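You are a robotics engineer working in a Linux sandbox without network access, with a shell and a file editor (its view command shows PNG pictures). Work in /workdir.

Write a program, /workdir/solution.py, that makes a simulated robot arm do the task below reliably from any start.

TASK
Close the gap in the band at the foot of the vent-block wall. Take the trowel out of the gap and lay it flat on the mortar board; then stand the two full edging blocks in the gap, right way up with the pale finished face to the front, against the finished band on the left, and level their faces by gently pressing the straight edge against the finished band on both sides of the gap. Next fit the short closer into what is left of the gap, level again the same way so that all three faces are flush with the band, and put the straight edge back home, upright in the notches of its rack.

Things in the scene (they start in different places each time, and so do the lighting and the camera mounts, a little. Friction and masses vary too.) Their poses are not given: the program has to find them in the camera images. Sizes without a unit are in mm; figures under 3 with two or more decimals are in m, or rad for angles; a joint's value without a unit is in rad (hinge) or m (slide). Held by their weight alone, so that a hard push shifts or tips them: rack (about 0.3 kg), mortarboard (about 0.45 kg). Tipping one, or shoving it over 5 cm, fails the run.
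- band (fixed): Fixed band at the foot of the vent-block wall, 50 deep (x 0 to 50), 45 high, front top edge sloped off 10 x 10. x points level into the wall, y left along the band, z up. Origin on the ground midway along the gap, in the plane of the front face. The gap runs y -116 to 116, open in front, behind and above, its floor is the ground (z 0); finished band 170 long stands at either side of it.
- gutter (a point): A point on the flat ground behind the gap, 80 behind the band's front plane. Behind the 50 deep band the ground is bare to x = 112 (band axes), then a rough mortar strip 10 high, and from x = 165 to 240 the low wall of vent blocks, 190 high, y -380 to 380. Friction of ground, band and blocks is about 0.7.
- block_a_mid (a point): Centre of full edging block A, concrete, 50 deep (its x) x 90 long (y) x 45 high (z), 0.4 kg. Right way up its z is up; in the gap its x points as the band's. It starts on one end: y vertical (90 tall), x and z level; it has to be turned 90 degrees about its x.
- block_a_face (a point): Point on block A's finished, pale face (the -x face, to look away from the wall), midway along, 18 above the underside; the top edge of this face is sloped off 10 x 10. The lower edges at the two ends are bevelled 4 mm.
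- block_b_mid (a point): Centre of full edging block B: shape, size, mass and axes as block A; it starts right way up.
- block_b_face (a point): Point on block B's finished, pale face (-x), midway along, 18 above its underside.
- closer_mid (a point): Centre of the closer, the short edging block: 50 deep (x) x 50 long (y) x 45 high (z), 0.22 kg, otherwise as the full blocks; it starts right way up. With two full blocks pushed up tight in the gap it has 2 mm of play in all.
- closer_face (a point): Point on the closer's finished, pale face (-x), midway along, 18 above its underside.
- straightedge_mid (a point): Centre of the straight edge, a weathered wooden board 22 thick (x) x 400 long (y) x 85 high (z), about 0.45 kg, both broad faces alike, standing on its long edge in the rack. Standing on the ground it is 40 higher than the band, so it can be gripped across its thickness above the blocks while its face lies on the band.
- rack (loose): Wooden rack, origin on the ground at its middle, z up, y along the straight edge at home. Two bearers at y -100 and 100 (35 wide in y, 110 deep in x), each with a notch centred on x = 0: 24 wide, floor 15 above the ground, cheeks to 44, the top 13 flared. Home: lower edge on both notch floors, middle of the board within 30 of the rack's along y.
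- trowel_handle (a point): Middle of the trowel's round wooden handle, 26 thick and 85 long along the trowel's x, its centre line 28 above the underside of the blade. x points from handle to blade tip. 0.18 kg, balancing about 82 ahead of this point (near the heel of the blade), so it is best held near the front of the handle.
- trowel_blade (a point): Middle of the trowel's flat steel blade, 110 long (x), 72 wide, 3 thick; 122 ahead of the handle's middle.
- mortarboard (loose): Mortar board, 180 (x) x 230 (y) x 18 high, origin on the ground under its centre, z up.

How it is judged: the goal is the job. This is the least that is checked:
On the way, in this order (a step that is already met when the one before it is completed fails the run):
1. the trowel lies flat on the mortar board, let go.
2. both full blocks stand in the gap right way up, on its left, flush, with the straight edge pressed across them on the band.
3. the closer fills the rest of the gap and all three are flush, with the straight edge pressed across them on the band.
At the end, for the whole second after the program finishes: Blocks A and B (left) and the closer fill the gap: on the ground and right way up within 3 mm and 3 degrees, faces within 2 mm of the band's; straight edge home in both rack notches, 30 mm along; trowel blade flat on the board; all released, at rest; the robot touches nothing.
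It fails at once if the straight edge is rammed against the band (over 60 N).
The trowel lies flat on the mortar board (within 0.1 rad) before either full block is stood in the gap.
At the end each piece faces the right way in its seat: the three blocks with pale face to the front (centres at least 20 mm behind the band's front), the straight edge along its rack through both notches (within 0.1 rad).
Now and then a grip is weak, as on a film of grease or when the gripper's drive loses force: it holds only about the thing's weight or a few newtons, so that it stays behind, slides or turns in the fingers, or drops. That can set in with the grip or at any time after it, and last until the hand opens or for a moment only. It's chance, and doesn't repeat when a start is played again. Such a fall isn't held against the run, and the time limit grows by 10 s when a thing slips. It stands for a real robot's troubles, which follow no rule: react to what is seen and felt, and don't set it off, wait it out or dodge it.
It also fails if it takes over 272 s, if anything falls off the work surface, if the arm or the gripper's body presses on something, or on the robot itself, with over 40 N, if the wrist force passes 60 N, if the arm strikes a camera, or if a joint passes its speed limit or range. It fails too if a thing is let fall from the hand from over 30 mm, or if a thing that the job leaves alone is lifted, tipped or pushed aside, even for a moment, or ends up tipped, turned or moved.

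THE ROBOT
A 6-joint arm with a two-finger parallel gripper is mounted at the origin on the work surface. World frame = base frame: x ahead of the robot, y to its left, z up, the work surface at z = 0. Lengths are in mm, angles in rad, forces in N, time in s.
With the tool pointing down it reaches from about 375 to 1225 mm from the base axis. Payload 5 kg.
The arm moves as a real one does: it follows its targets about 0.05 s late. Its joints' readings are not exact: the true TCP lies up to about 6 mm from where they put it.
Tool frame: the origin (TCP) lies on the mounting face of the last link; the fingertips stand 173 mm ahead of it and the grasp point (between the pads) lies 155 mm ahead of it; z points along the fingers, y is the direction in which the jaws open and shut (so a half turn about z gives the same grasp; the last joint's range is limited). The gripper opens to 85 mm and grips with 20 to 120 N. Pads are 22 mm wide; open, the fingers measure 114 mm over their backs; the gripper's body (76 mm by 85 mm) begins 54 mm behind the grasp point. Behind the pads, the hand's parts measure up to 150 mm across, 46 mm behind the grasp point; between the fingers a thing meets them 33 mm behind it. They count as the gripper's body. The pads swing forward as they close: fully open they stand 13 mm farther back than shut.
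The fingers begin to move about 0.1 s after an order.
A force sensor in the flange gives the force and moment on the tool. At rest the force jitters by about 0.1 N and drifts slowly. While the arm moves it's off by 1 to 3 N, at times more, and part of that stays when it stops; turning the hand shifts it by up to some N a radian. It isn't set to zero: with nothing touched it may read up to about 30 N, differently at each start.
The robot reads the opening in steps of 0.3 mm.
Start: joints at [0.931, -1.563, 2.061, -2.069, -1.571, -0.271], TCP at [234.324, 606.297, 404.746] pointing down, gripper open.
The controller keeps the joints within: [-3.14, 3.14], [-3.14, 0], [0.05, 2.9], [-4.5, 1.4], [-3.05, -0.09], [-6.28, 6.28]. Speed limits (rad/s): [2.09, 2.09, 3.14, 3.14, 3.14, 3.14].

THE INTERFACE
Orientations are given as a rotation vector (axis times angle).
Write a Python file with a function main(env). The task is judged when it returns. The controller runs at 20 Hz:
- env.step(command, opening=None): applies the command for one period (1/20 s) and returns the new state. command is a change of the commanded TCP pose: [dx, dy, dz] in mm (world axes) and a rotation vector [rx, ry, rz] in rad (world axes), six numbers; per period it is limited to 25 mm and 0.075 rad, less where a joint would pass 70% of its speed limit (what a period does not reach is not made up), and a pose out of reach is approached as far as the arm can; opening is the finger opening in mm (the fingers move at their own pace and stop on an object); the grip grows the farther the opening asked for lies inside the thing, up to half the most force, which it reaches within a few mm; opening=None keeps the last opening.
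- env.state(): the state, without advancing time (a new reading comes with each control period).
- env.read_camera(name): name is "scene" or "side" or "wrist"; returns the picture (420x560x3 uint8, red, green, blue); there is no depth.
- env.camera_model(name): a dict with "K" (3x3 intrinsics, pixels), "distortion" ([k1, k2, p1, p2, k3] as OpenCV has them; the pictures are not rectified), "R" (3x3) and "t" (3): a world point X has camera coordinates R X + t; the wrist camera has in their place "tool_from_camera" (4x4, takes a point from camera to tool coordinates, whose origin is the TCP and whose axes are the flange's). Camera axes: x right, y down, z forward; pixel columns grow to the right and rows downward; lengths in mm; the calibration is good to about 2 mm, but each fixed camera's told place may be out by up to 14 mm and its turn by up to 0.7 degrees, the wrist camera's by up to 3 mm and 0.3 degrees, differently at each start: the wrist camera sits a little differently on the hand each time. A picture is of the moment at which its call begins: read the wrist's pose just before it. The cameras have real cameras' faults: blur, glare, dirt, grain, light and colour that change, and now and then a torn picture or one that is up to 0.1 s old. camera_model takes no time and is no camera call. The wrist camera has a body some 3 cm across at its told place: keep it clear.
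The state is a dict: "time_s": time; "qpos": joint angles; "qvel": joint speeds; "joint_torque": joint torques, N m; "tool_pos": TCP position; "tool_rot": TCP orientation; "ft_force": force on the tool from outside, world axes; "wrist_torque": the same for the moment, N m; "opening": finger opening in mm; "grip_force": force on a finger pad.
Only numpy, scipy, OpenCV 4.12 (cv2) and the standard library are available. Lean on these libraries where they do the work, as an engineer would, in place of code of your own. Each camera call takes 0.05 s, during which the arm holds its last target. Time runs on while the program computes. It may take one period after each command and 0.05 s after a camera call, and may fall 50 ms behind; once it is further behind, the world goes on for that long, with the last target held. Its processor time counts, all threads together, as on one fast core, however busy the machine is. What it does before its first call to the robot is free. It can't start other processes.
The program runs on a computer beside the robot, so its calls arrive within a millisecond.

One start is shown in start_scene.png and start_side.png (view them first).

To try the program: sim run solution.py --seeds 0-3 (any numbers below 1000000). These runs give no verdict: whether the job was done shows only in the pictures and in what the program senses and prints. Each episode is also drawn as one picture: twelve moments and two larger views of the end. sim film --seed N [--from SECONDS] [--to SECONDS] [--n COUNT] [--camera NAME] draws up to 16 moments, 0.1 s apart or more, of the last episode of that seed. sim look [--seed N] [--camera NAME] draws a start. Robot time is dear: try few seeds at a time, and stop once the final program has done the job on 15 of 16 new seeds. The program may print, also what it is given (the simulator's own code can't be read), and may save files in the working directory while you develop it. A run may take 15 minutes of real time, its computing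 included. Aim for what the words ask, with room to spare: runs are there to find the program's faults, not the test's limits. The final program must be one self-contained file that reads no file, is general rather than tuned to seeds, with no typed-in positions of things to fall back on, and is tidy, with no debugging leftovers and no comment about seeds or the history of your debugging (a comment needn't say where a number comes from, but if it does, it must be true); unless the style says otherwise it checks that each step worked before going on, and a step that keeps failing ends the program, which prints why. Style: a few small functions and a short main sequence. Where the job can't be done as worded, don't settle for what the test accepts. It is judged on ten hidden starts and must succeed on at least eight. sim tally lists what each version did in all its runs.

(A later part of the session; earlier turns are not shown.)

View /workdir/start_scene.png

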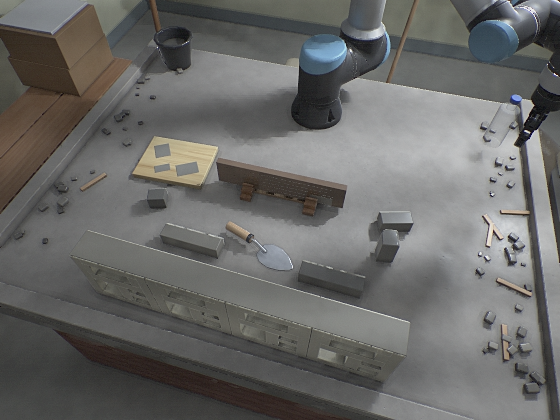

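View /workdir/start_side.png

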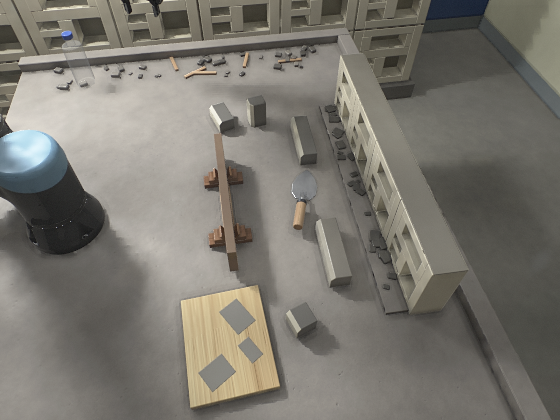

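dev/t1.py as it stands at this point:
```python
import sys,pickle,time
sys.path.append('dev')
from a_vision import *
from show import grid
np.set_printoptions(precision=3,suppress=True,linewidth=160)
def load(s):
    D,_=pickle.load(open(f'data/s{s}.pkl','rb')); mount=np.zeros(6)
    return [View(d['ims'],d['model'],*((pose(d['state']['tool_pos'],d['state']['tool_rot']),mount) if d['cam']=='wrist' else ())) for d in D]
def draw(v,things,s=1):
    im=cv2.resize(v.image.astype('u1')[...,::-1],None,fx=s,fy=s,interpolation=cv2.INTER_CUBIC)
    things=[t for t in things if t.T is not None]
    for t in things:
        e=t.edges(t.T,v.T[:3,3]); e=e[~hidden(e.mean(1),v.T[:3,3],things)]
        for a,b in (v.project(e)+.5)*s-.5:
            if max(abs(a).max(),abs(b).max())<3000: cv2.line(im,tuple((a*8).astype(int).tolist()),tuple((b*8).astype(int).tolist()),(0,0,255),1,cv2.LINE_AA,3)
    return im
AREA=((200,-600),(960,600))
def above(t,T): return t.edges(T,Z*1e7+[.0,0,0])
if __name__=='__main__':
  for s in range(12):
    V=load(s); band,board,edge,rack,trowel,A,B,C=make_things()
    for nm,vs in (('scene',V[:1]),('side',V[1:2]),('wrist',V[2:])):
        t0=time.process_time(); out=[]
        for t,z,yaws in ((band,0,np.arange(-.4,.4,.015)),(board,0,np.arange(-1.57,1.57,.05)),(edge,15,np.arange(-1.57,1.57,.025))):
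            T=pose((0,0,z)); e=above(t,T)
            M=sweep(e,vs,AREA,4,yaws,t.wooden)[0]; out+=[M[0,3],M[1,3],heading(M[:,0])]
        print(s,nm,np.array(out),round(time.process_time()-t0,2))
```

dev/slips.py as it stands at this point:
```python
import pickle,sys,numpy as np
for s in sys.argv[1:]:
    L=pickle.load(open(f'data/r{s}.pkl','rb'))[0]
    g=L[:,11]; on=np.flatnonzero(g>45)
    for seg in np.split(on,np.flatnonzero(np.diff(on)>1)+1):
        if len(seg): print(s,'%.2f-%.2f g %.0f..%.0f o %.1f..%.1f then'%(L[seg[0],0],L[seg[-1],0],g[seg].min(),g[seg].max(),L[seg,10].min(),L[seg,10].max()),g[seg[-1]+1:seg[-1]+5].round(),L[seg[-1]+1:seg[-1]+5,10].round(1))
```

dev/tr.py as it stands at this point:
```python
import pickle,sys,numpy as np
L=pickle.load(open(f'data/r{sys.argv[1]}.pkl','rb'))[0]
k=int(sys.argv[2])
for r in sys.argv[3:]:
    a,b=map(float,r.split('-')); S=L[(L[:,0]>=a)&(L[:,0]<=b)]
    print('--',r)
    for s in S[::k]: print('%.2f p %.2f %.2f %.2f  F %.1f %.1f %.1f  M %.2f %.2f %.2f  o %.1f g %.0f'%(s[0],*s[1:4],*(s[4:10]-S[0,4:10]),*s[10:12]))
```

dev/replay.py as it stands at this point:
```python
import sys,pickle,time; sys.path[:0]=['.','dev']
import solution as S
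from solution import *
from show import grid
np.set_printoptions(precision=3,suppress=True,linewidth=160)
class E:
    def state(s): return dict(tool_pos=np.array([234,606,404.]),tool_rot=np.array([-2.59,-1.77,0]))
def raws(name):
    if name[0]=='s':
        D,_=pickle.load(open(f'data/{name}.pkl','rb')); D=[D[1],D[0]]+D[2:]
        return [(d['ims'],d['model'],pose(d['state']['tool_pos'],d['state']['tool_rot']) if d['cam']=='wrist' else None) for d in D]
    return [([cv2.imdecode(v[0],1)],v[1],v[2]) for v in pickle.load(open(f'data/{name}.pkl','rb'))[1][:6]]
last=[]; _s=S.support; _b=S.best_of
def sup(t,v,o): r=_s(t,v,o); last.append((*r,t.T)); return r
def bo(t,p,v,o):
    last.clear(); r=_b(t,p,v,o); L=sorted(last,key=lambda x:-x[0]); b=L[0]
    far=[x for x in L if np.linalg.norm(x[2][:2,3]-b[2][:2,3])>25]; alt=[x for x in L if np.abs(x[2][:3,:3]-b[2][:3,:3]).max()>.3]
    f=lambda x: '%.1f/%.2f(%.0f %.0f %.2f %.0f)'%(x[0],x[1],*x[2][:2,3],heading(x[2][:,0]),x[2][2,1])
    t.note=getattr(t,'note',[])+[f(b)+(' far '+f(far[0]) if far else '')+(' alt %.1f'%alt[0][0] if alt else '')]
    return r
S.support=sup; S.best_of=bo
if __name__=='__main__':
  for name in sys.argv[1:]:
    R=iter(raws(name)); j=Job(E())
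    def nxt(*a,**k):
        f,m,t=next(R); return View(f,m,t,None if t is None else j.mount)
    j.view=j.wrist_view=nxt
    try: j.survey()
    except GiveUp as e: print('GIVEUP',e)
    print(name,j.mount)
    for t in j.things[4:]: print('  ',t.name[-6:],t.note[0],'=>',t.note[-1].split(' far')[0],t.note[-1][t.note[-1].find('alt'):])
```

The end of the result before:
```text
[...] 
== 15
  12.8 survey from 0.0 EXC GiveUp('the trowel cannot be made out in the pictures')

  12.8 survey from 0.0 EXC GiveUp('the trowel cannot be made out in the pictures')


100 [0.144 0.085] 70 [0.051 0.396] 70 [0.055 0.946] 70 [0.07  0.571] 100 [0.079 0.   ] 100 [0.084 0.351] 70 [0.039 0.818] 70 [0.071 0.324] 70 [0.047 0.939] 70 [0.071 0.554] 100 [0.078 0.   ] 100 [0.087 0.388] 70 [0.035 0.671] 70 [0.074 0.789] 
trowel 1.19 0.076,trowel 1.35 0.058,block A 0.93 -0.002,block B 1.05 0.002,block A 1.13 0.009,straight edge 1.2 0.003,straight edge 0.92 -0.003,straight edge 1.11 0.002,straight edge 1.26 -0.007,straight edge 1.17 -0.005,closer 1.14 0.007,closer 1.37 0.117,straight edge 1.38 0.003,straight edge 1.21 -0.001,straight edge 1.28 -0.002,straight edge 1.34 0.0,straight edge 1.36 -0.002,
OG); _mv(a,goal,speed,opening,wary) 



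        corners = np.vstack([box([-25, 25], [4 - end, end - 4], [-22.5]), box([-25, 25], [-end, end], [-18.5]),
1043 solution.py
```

```bash
cd /workdir; cat >> dev/replay.py <<'E'
    import t1
    V=j.things[0].views or j.fixed
    cv2.imwrite(f'data/o_{name}.png',grid([t1.draw(v,j.things)[40:500,60:700] for v in V]))
E
sed -i 's/^    try: j.survey()/    try: j.survey()/; s/t.note\[0\]/getattr(t,"note",[""])[0]/; s/for t in j.things\[4:\]: print/for t in [t for t in j.things if hasattr(t,"note")]: print/' dev/replay.py; export OMP_NUM_THREADS=1 OPENBLAS_NUM_THREADS=1; python3 dev/replay.py r12 r14 r15 | cut -c1-150; head -9 data/r14.txt; python3 -c "
import cv2,numpy as np
cv2.imwrite('m0.png',np.vstack([cv2.imread(f'data/o_r{s}.png') for s in (12,14)]))"
```

View /workdir/m0.png

```text
GIVEUP the block B cannot be made out in the pictures
r12 [ 0.869  0.786 -1.018 -0.002 -0.002  0.015]
   band 51.6/0.70(617 37 -0.03 0) => 51.6/0.70(617 37 -0.03 0) )
   t edge 42.7/0.63(441 -22 0.01 0) far 28.7/0.51(441 -57 0.01 0) => 42.7/0.63(441 -22 0.01 0) )
   rack 19.1/0.55(427 -12 0.01 0) far 7.1/0.41(428 -212 0.00 0) => 19.1/0.55(427 -12 0.01 0) )
   trowel 25.2/0.55(578 -39 1.12 0) far -4.6/0.25(530 96 -0.44 0) alt -4.6 => 25.2/0.55(578 -39 1.12 0) alt -4.6
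   lock A 27.0/0.73(549 340 0.40 1) alt 12.8 => 27.0/0.73(549 340 0.40 1) alt 12.8 alt 12.8
   lock B 5.4/0.31(563 -53 -0.37 0) far 0.1/0.25(568 -134 2.95 0) alt 0.1 => 5.4/0.31(563 -53 -0.37 0) alt 0.1
   closer 13.3/0.63(447 353 0.47 0) alt 8.3 => 13.3/0.63(447 353 0.47 0) alt 8.3 alt 8.3
GIVEUP the block B cannot be made out in the pictures
r14 [ 0.14  -1.587 -2.287 -0.004 -0.003  0.017]
   band 34.2/0.56(638 -12 0.05 0) far 20.8/0.46(637 15 0.05 0) => 34.2/0.56(638 -12 0.05 0) )
   t edge 54.9/0.70(432 -20 -0.04 0) far 33.2/0.55(431 -55 -0.05 0) => 54.9/0.70(432 -20 -0.04 0) )
   rack 18.7/0.54(421 -24 -0.05 0) far 3.4/0.34(418 -61 -0.06 0) => 18.7/0.54(421 -24 -0.05 0) )
   trowel 3.6/0.37(570 -288 -1.88 0) far 1.6/0.34(290 250 0.43 0) alt 1.6 => 3.6/0.37(570 -288 -1.88 0) alt 1.6
   lock A 11.3/0.64(432 343 -0.06 -1) alt 11.1 => 11.3/0.64(432 343 -0.06 -1) alt 11.1 alt 11.1
   lock B 4.7/0.26(643 -75 0.16 0) far 0.1/0.19(754 -78 0.06 0) alt -0.4 => 4.7/0.26(643 -75 0.16 0) alt -0.4
   closer 16.2/0.54(571 316 0.46 0) far 11.4/0.53(554 351 0.44 0) alt 10.0 => 16.2/0.54(571 316 0.46 0) alt 10.0
GIVEUP the block B cannot be made out in the pictures
r15 [ 3.293  0.351 -0.478 -0.    -0.002  0.017]
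   band 45.3/0.65(636 22 -0.06 0) far 28.5/0.52(634 -7 -0.06 0) => 45.3/0.65(636 22 -0.06 0) )
   t edge 68.3/0.76(431 -4 0.05 0) far 48.9/0.65(430 22 0.05 0) => 68.3/0.76(431 -4 0.05 0) )
   rack 20.7/0.58(418 -6 0.04 0) far 3.9/0.35(418 31 0.03 0) => 20.7/0.58(418 -6 0.04 0) )
   trowel 3.5/0.37(589 -250 -2.03 0) far 0.7/0.31(499 -451 1.20 0) alt 0.7 => 3.5/0.37(589 -250 -2.03 0) alt 0.7
   lock A 16.1/0.67(440 348 0.48 1) alt 12.3 => 16.1/0.67(440 348 0.48 1) alt 12.3 alt 12.3
   lock B 3.7/0.31(746 18 -0.04 0) far 3.0/0.40(601 -70 -0.29 0) alt -1.1 => 3.7/0.31(746 18 -0.04 0) alt -1.1
   closer 15.7/0.56(569 336 0.11 0) far 10.1/0.49(564 378 0.09 0) alt 9.6 => 15.7/0.56(569 336 0.11 0) alt 9.6
  12.7 survey from 0.0 mount [-0.114 -1.753 -2.468 -0.004 -0.002  0.017]
        band [645.8  -4.8   0. ] yaw 0.053 up [0. 0. 1.]
        mortar board [ 390.8 -385.3    0. ] yaw -0.040 up [0. 0. 1.]
        straight edge [431.8 -20.3  15. ] yaw -0.045 up [0. 0. 1.]
        rack [431.9 -26.    0. ] yaw -0.043 up [0. 0. 1.]
        trowel [ 569.5 -288.2    0. ] yaw -1.875 up [0. 0. 1.]
        block A [431.1 343.2  45. ] yaw -0.053 up [ 0. -1.  0.]
        block B [632.7 -79.7  22.5] yaw 0.131 up [0. 0. 1.]
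        closer [571.2 315.8  22.5] yaw 0.467 up [0. 0. 1.]
```

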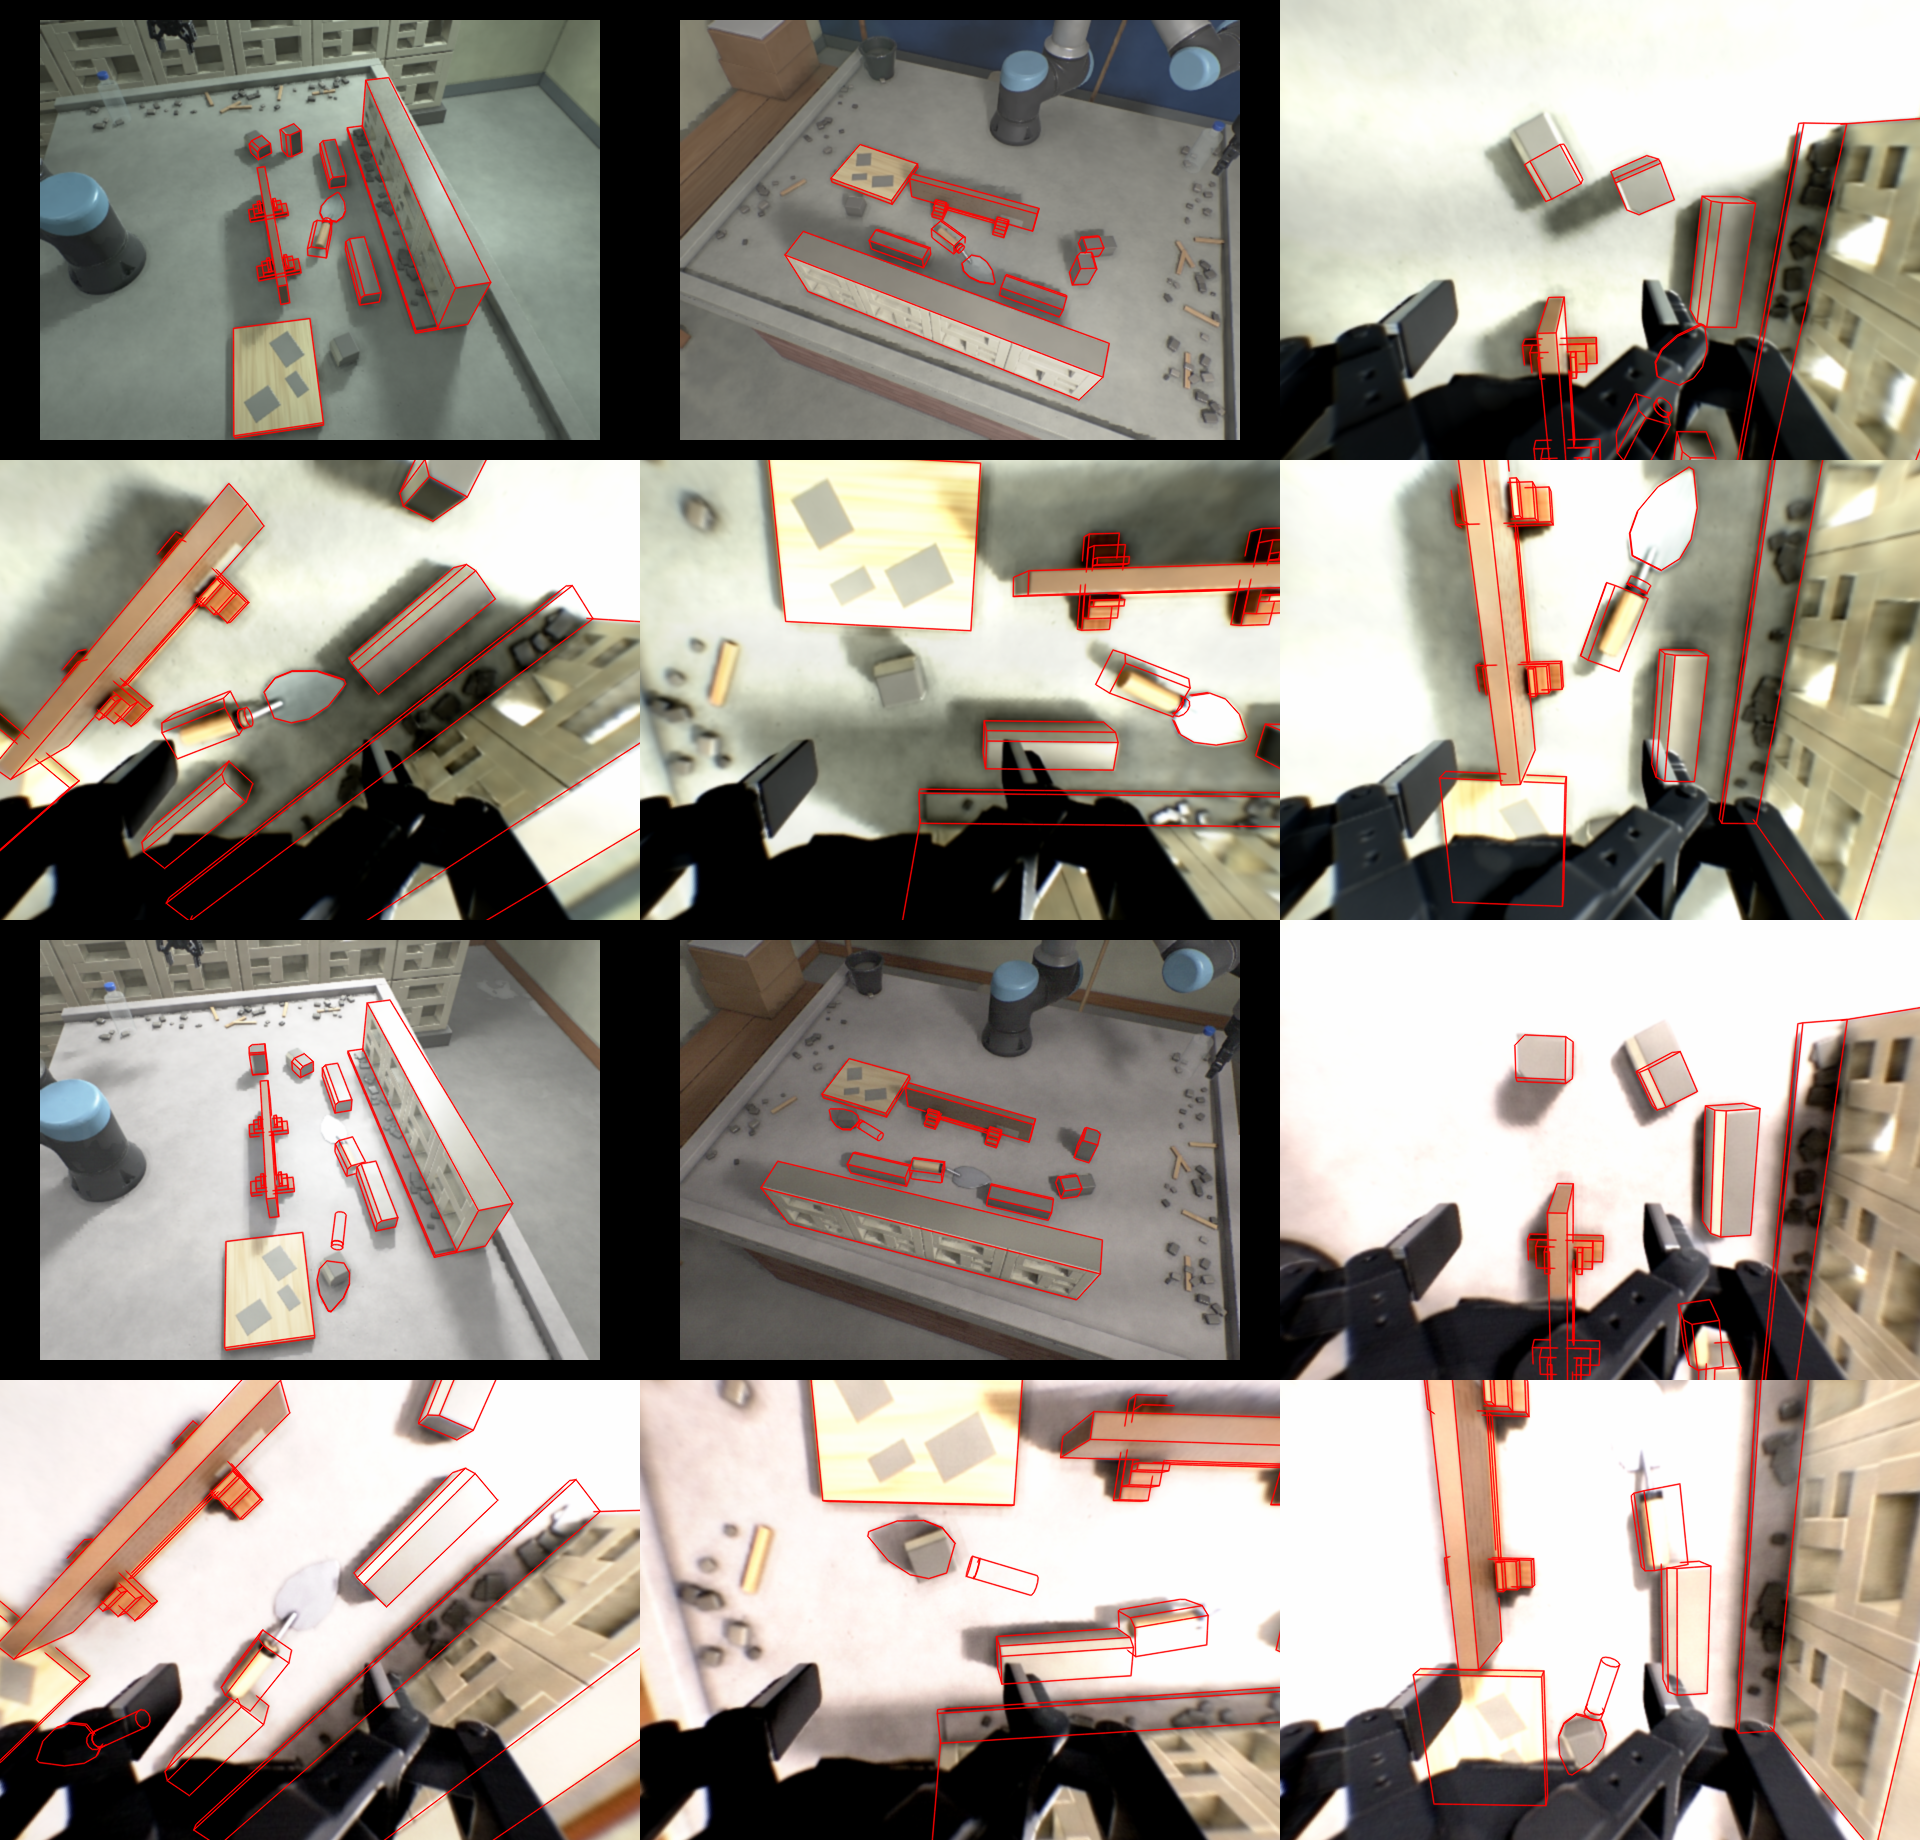

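```bash
cd /workdir; sed -n 10,32p data/r13.txt | cut -c1-150; python3 dev/slips.py 13 | head -4; python3 dev/tr.py 13 3 16.5-17.5 21.3-24; sim film --seed 13 --from 17 --to 47 --n 12 --camera side
```

```text
  16.5 locate from 15.4 trowel [585.5 -75.2   0. ] yaw 1.186 up [0. 0. 1.] score 34.1 share 0.54 next 1.9
  18.7 grip from 18.3 24.2 F 60 d [0.01 0.61 1.42 0.22 0.05 0.  ] band-frame [-38.4 -29.2  30.1] yaw -0.411
  19.7 weight trowel 1.19 0.076
  37.4 touch from 23.1 [-0. -0. -1.] True band-frame [ -64.8 -433.    43.6] yaw -0.000
  37.8 recover from 23.1 
  40.9 locate from 39.8 trowel [ 579.5 -525.4   18. ] yaw 1.218 up [0. 0. 1.] score 11.7 share 0.49 next 2.0
  42.9 grip from 42.5 EXC Trouble('the fingers closed to 21, not to 26')
  43.3 recover from 42.9 
  46.1 locate from 45.2 trowel [ 581.9 -521.4    0. ] yaw 1.204 up [0. 0. 1.] score 8.7 share 0.45 next 3.8
  48.3 grip from 47.9 24.2 F 60 d [-0.34  0.52  1.46  0.22  0.05  0.  ] band-frame [ -54.1 -475.    30.1] yaw -0.392
  49.3 weight trowel 1.35 0.058
  53.0 wary 100 [0.144 0.085]
  56.9 touch from 53.0 [-0. -0. -1.] True band-frame [-258.7 -432.7   47.9] yaw -0.101
  60.2 locate from 59.2 trowel [ 385.3 -488.    18. ] yaw 1.504 up [0. 0. 1.] score 9.1 share 0.48 next -0.5
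  64.9 touch from 63.4 [-0. -0. -1.] True band-frame [ 0.   0.  17.1] yaw -0.026
  64.9 feel_ground from 60.2 0.881845600828882
  69.5 locate from 69.1 block A [551.5 339.8  45. ] yaw -0.079 up [0. 1. 0.] score 42.7 share 0.72 next 30.9
  71.9 grip from 71.5 49.2 F 62 d [ 0.42  0.01  2.4   0.51 -0.01 -0.06] band-frame [-72.1 358.1  73.2] yaw -0.105
  72.7 weight block A 0.93 -0.002
  80.4 touch from 75.0 [-0. -0. -1.] True band-frame [-48.2 410.9  27.9] yaw -0.105
  84.9 locate from 84.7 block A [572.7 359.8  22.5] yaw -0.078 up [0. 0. 1.] score 32.9 share 0.77 next 17.0
  88.4 locate from 88.0 block B [435.8 350.3  22.5] yaw 0.521 up [0. 0. 1.] score 53.5 share 0.70 next 28.5
  90.8 grip from 90.4 49.2 F 63 d [-0.35  0.58  4.79  0.02  0.18 -0.01] band-frame [-186.7  377.3   27.8] yaw 0.495
13 18.62-37.52 g 48..67 o 23.9..24.5 then [0. 0. 0. 0.] [29.9 37.3 43.5 43.8]
13 42.83-43.02 g 56..60 o 20.7..20.9 then [0. 0. 0. 0.] [26.7 34.  40.3 40.5]
13 48.16-57.04 g 59..60 o 24.2..24.2 then [0. 0. 0. 0.] [29.9 37.5 43.5 44.1]
13 71.78-80.46 g 62..64 o 49.2..49.2 then [0. 0. 0. 0.] [54.9 62.3 68.5 69.1]
-- 16.5-17.5
16.57 p 580.87 -95.60 341.80  F 0.0 0.0 0.0  M 0.00 0.00 0.00  o 84.9 g 0
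16.72 p 583.64 -87.64 332.48  F 0.1 0.6 0.2  M -0.03 0.04 -0.10  o 72.9 g 0
16.87 p 589.14 -70.15 311.56  F 0.6 2.5 -1.0  M 0.07 0.09 -0.29  o 51.1 g 0
17.02 p 593.75 -55.23 293.61  F 0.3 2.8 -2.3  M 0.20 0.11 -0.43  o 47.9 g 0
17.17 p 594.93 -51.87 288.83  F 0.3 2.7 0.2  M 0.09 0.12 -0.48  o 47.9 g 0
17.32 p 595.07 -52.05 280.33  F 0.3 2.7 0.2  M 0.07 0.13 -0.48  o 47.9 g 0
17.47 p 595.04 -52.06 262.96  F -0.1 2.1 -0.1  M 0.08 0.13 -0.47  o 47.9 g 0
-- 21.3-24
21.32 p 585.00 -301.88 242.87  F 0.0 0.0 0.0  M 0.00 0.00 0.00  o 23.9 g 63
21.48 p 583.69 -335.19 242.88  F -0.6 -1.1 -0.2  M -0.28 0.01 0.05  o 23.9 g 63
21.62 p 582.47 -366.03 242.88  F -1.4 -1.7 -0.1  M -0.25 0.01 0.08  o 23.9 g 63
21.77 p 581.52 -393.49 243.15  F -0.2 0.2 6.7  M 0.99 -0.16 0.12  o 23.9 g 63
21.93 p 580.65 -416.69 243.29  F -0.4 0.6 6.0  M 0.94 -0.16 0.15  o 23.9 g 63
22.07 p 579.90 -434.92 243.23  F 0.2 -0.3 7.0  M 1.12 -0.17 0.16  o 23.9 g 63
22.23 p 579.35 -447.65 243.15  F 0.4 -1.0 5.0  M 0.83 -0.09 0.20  o 23.9 g 63
22.38 p 579.07 -454.50 243.15  F -0.1 -0.8 6.1  M 0.86 -0.10 0.22  o 23.9 g 63
22.68 p 579.04 -455.72 243.18  F -0.6 -0.9 5.9  M 0.75 -0.08 0.21  o 23.9 g 63
22.82 p 578.84 -455.72 243.20  F 0.2 -0.4 5.6  M 0.82 -0.28 0.14  o 23.9 g 63
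22.98 p 577.39 -455.74 243.22  F -1.0 -1.3 5.6  M 0.64 -0.10 0.13  o 23.9 g 63
23.12 p 578.83 -455.74 243.19  F -2.0 -1.6 5.2  M 0.65 0.27 0.35  o 23.9 g 63
23.27 p 578.87 -455.73 243.17  F -2.1 -1.6 5.2  M 0.63 0.28 0.33  o 23.9 g 63
23.43 p 578.89 -455.79 241.99  F -1.0 -2.2 5.5  M 0.51 -0.10 0.16  o 23.9 g 63
23.57 p 578.89 -455.81 240.16  F -1.8 -2.8 6.3  M 0.37 0.20 0.31  o 23.9 g 63
23.73 p 578.89 -455.82 238.38  F -1.4 -2.7 5.3  M 0.28 0.10 0.26  o 23.9 g 63
23.88 p 578.89 -455.84 236.61  F -1.8 -3.0 6.8  M 0.36 0.21 0.31  o 23.9 g 63
picture: /workdir/pics/part_0_13.png
```

View /workdir/pics/part_0_13.png

```bash
cd /workdir; head -9 data/r13.txt; python3 dev/tr.py 13 3 18.5-21.9; python3 - <<'E'
import sys; sys.path.append('dev'); sys.argv=['x','r13']
exec(open('dev/replay.py').read())
E
```

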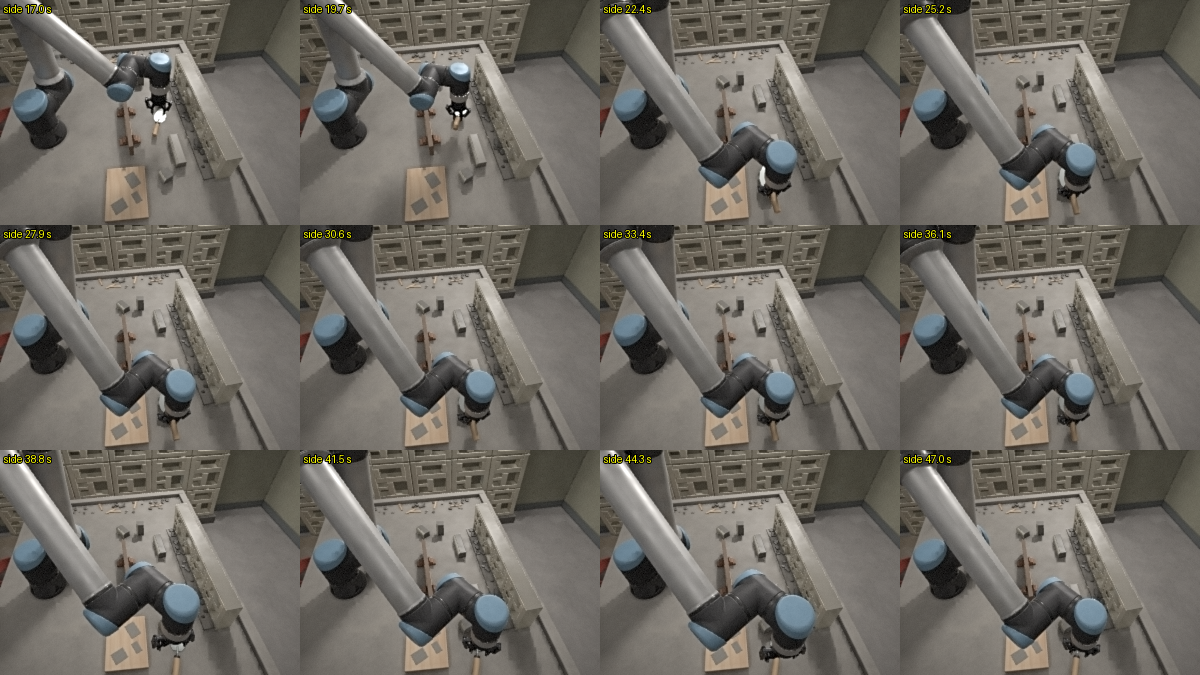

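```text
  14.0 survey from 0.0 mount [ 0.43  -0.316 -1.42  -0.004 -0.008  0.017]
        band [632.6 -21.8   0. ] yaw 0.026 up [0. 0. 1.]
        mortar board [ 390.9 -386.1    0. ] yaw -0.075 up [0. 0. 1.]
        straight edge [434.2 -10.3  15. ] yaw 0.013 up [0. 0. 1.]
        rack [435.9 -20.5   0. ] yaw 0.010 up [0. 0. 1.]
        trowel [585.8 -74.1   0. ] yaw 1.182 up [0. 0. 1.]
        block A [552.1 339.8  45. ] yaw -0.088 up [0. 1. 0.]
        block B [436.5 350.2  22.5] yaw 0.521 up [0. 0. 1.]
        closer [ 579.7 -346.2   22.5] yaw 0.329 up [0. 0. 1.]
-- 18.5-21.9
18.52 p 594.94 -52.04 184.99  F 0.0 0.0 0.0  M 0.00 0.00 0.00  o 34.8 g 0
18.67 p 594.98 -52.04 185.06  F 0.1 0.5 1.7  M 0.22 0.05 0.00  o 24.2 g 60
18.93 p 594.86 -52.02 186.03  F 0.2 0.4 -3.1  M -0.06 0.04 0.01  o 24.2 g 59
19.07 p 594.75 -51.99 196.33  F 0.2 0.1 -2.4  M -0.06 0.02 0.01  o 24.2 g 59
19.23 p 594.84 -52.02 214.61  F 0.8 -0.3 -1.2  M -0.07 0.02 0.00  o 24.2 g 59
19.38 p 594.93 -52.03 232.61  F 0.4 1.0 -0.8  M -0.05 0.00 0.00  o 24.2 g 59
19.52 p 594.99 -52.04 242.44  F 0.4 0.1 -0.8  M -0.07 0.00 0.02  o 24.2 g 59
19.68 p 594.89 -52.02 243.01  F 0.1 0.7 -1.9  M -0.05 0.03 0.01  o 24.2 g 59
19.82 p 594.82 -52.58 242.88  F -0.3 0.9 -1.4  M -0.01 0.03 -0.00  o 24.2 g 59
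19.98 p 594.61 -57.85 242.87  F 0.6 1.1 -1.7  M -0.00 0.01 0.01  o 24.2 g 59
20.12 p 594.16 -69.15 242.87  F -1.4 0.4 -1.8  M -0.02 0.02 0.02  o 24.2 g 59
20.27 p 593.51 -86.08 242.87  F 0.3 1.5 -1.7  M -0.01 0.01 0.05  o 24.2 g 59
20.43 p 592.64 -108.11 242.88  F 0.0 -1.0 -2.5  M -0.02 -0.00 0.07  o 24.2 g 59
20.57 p 591.60 -134.56 242.87  F 1.0 0.6 -2.6  M -0.03 -0.02 0.11  o 24.2 g 59
20.73 p 590.42 -164.64 242.88  F 0.7 -0.8 -1.4  M -0.06 -0.04 0.15  o 24.2 g 59
20.88 p 589.13 -197.43 242.88  F 0.1 0.9 -1.8  M -0.05 -0.04 0.17  o 24.2 g 59
21.02 p 587.77 -231.93 242.88  F 0.4 -0.5 -2.1  M -0.07 -0.06 0.22  o 24.2 g 59
21.18 p 586.39 -267.10 242.88  F 0.6 0.2 -2.1  M -0.10 -0.08 0.27  o 24.2 g 59
21.32 p 585.00 -301.88 242.87  F 0.8 0.5 -1.6  M 0.16 -0.12 0.32  o 23.9 g 63
21.48 p 583.69 -335.19 242.88  F 0.2 -0.6 -1.8  M -0.12 -0.10 0.37  o 23.9 g 63
21.62 p 582.47 -366.03 242.88  F -0.7 -1.2 -1.7  M -0.09 -0.10 0.40  o 23.9 g 63
21.77 p 581.52 -393.49 243.15  F 0.6 0.7 5.2  M 1.15 -0.28 0.44  o 23.9 g 63
r13 [ 0.484 -0.348 -1.38  -0.004 -0.008  0.017]
   band 54.7/0.71(624 -24 0.02 0) far 32.4/0.54(624 -50 0.02 0) => 54.7/0.71(624 -24 0.02 0) )
   t edge 56.6/0.69(434 -10 0.01 0) far 39.8/0.57(435 -46 0.01 0) => 56.6/0.69(434 -10 0.01 0) )
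   rack 19.9/0.57(420 -19 0.01 0) far 3.4/0.34(419 -55 -0.00 0) => 19.9/0.57(420 -19 0.01 0) )
   trowel 20.3/0.51(586 -74 1.18 0) far -0.6/0.29(702 -70 -1.98 0) alt -0.6 => 20.3/0.51(586 -74 1.18 0) alt -0.6
   lock A 19.8/0.75(552 340 -0.09 1) far 4.5/0.40(550 292 1.48 -1) alt 15.6 => 19.8/0.75(552 340 -0.09 1) alt 15.6
   lock B 22.5/0.76(437 350 0.52 0) far 5.7/0.43(469 336 2.17 0) alt 11.3 => 22.5/0.76(437 350 0.52 0) alt 11.3
   closer 17.8/0.66(580 -346 0.33 0) far 13.1/0.62(446 333 0.52 0) alt 11.5 => 17.8/0.66(580 -346 0.33 0) alt 11.5
```

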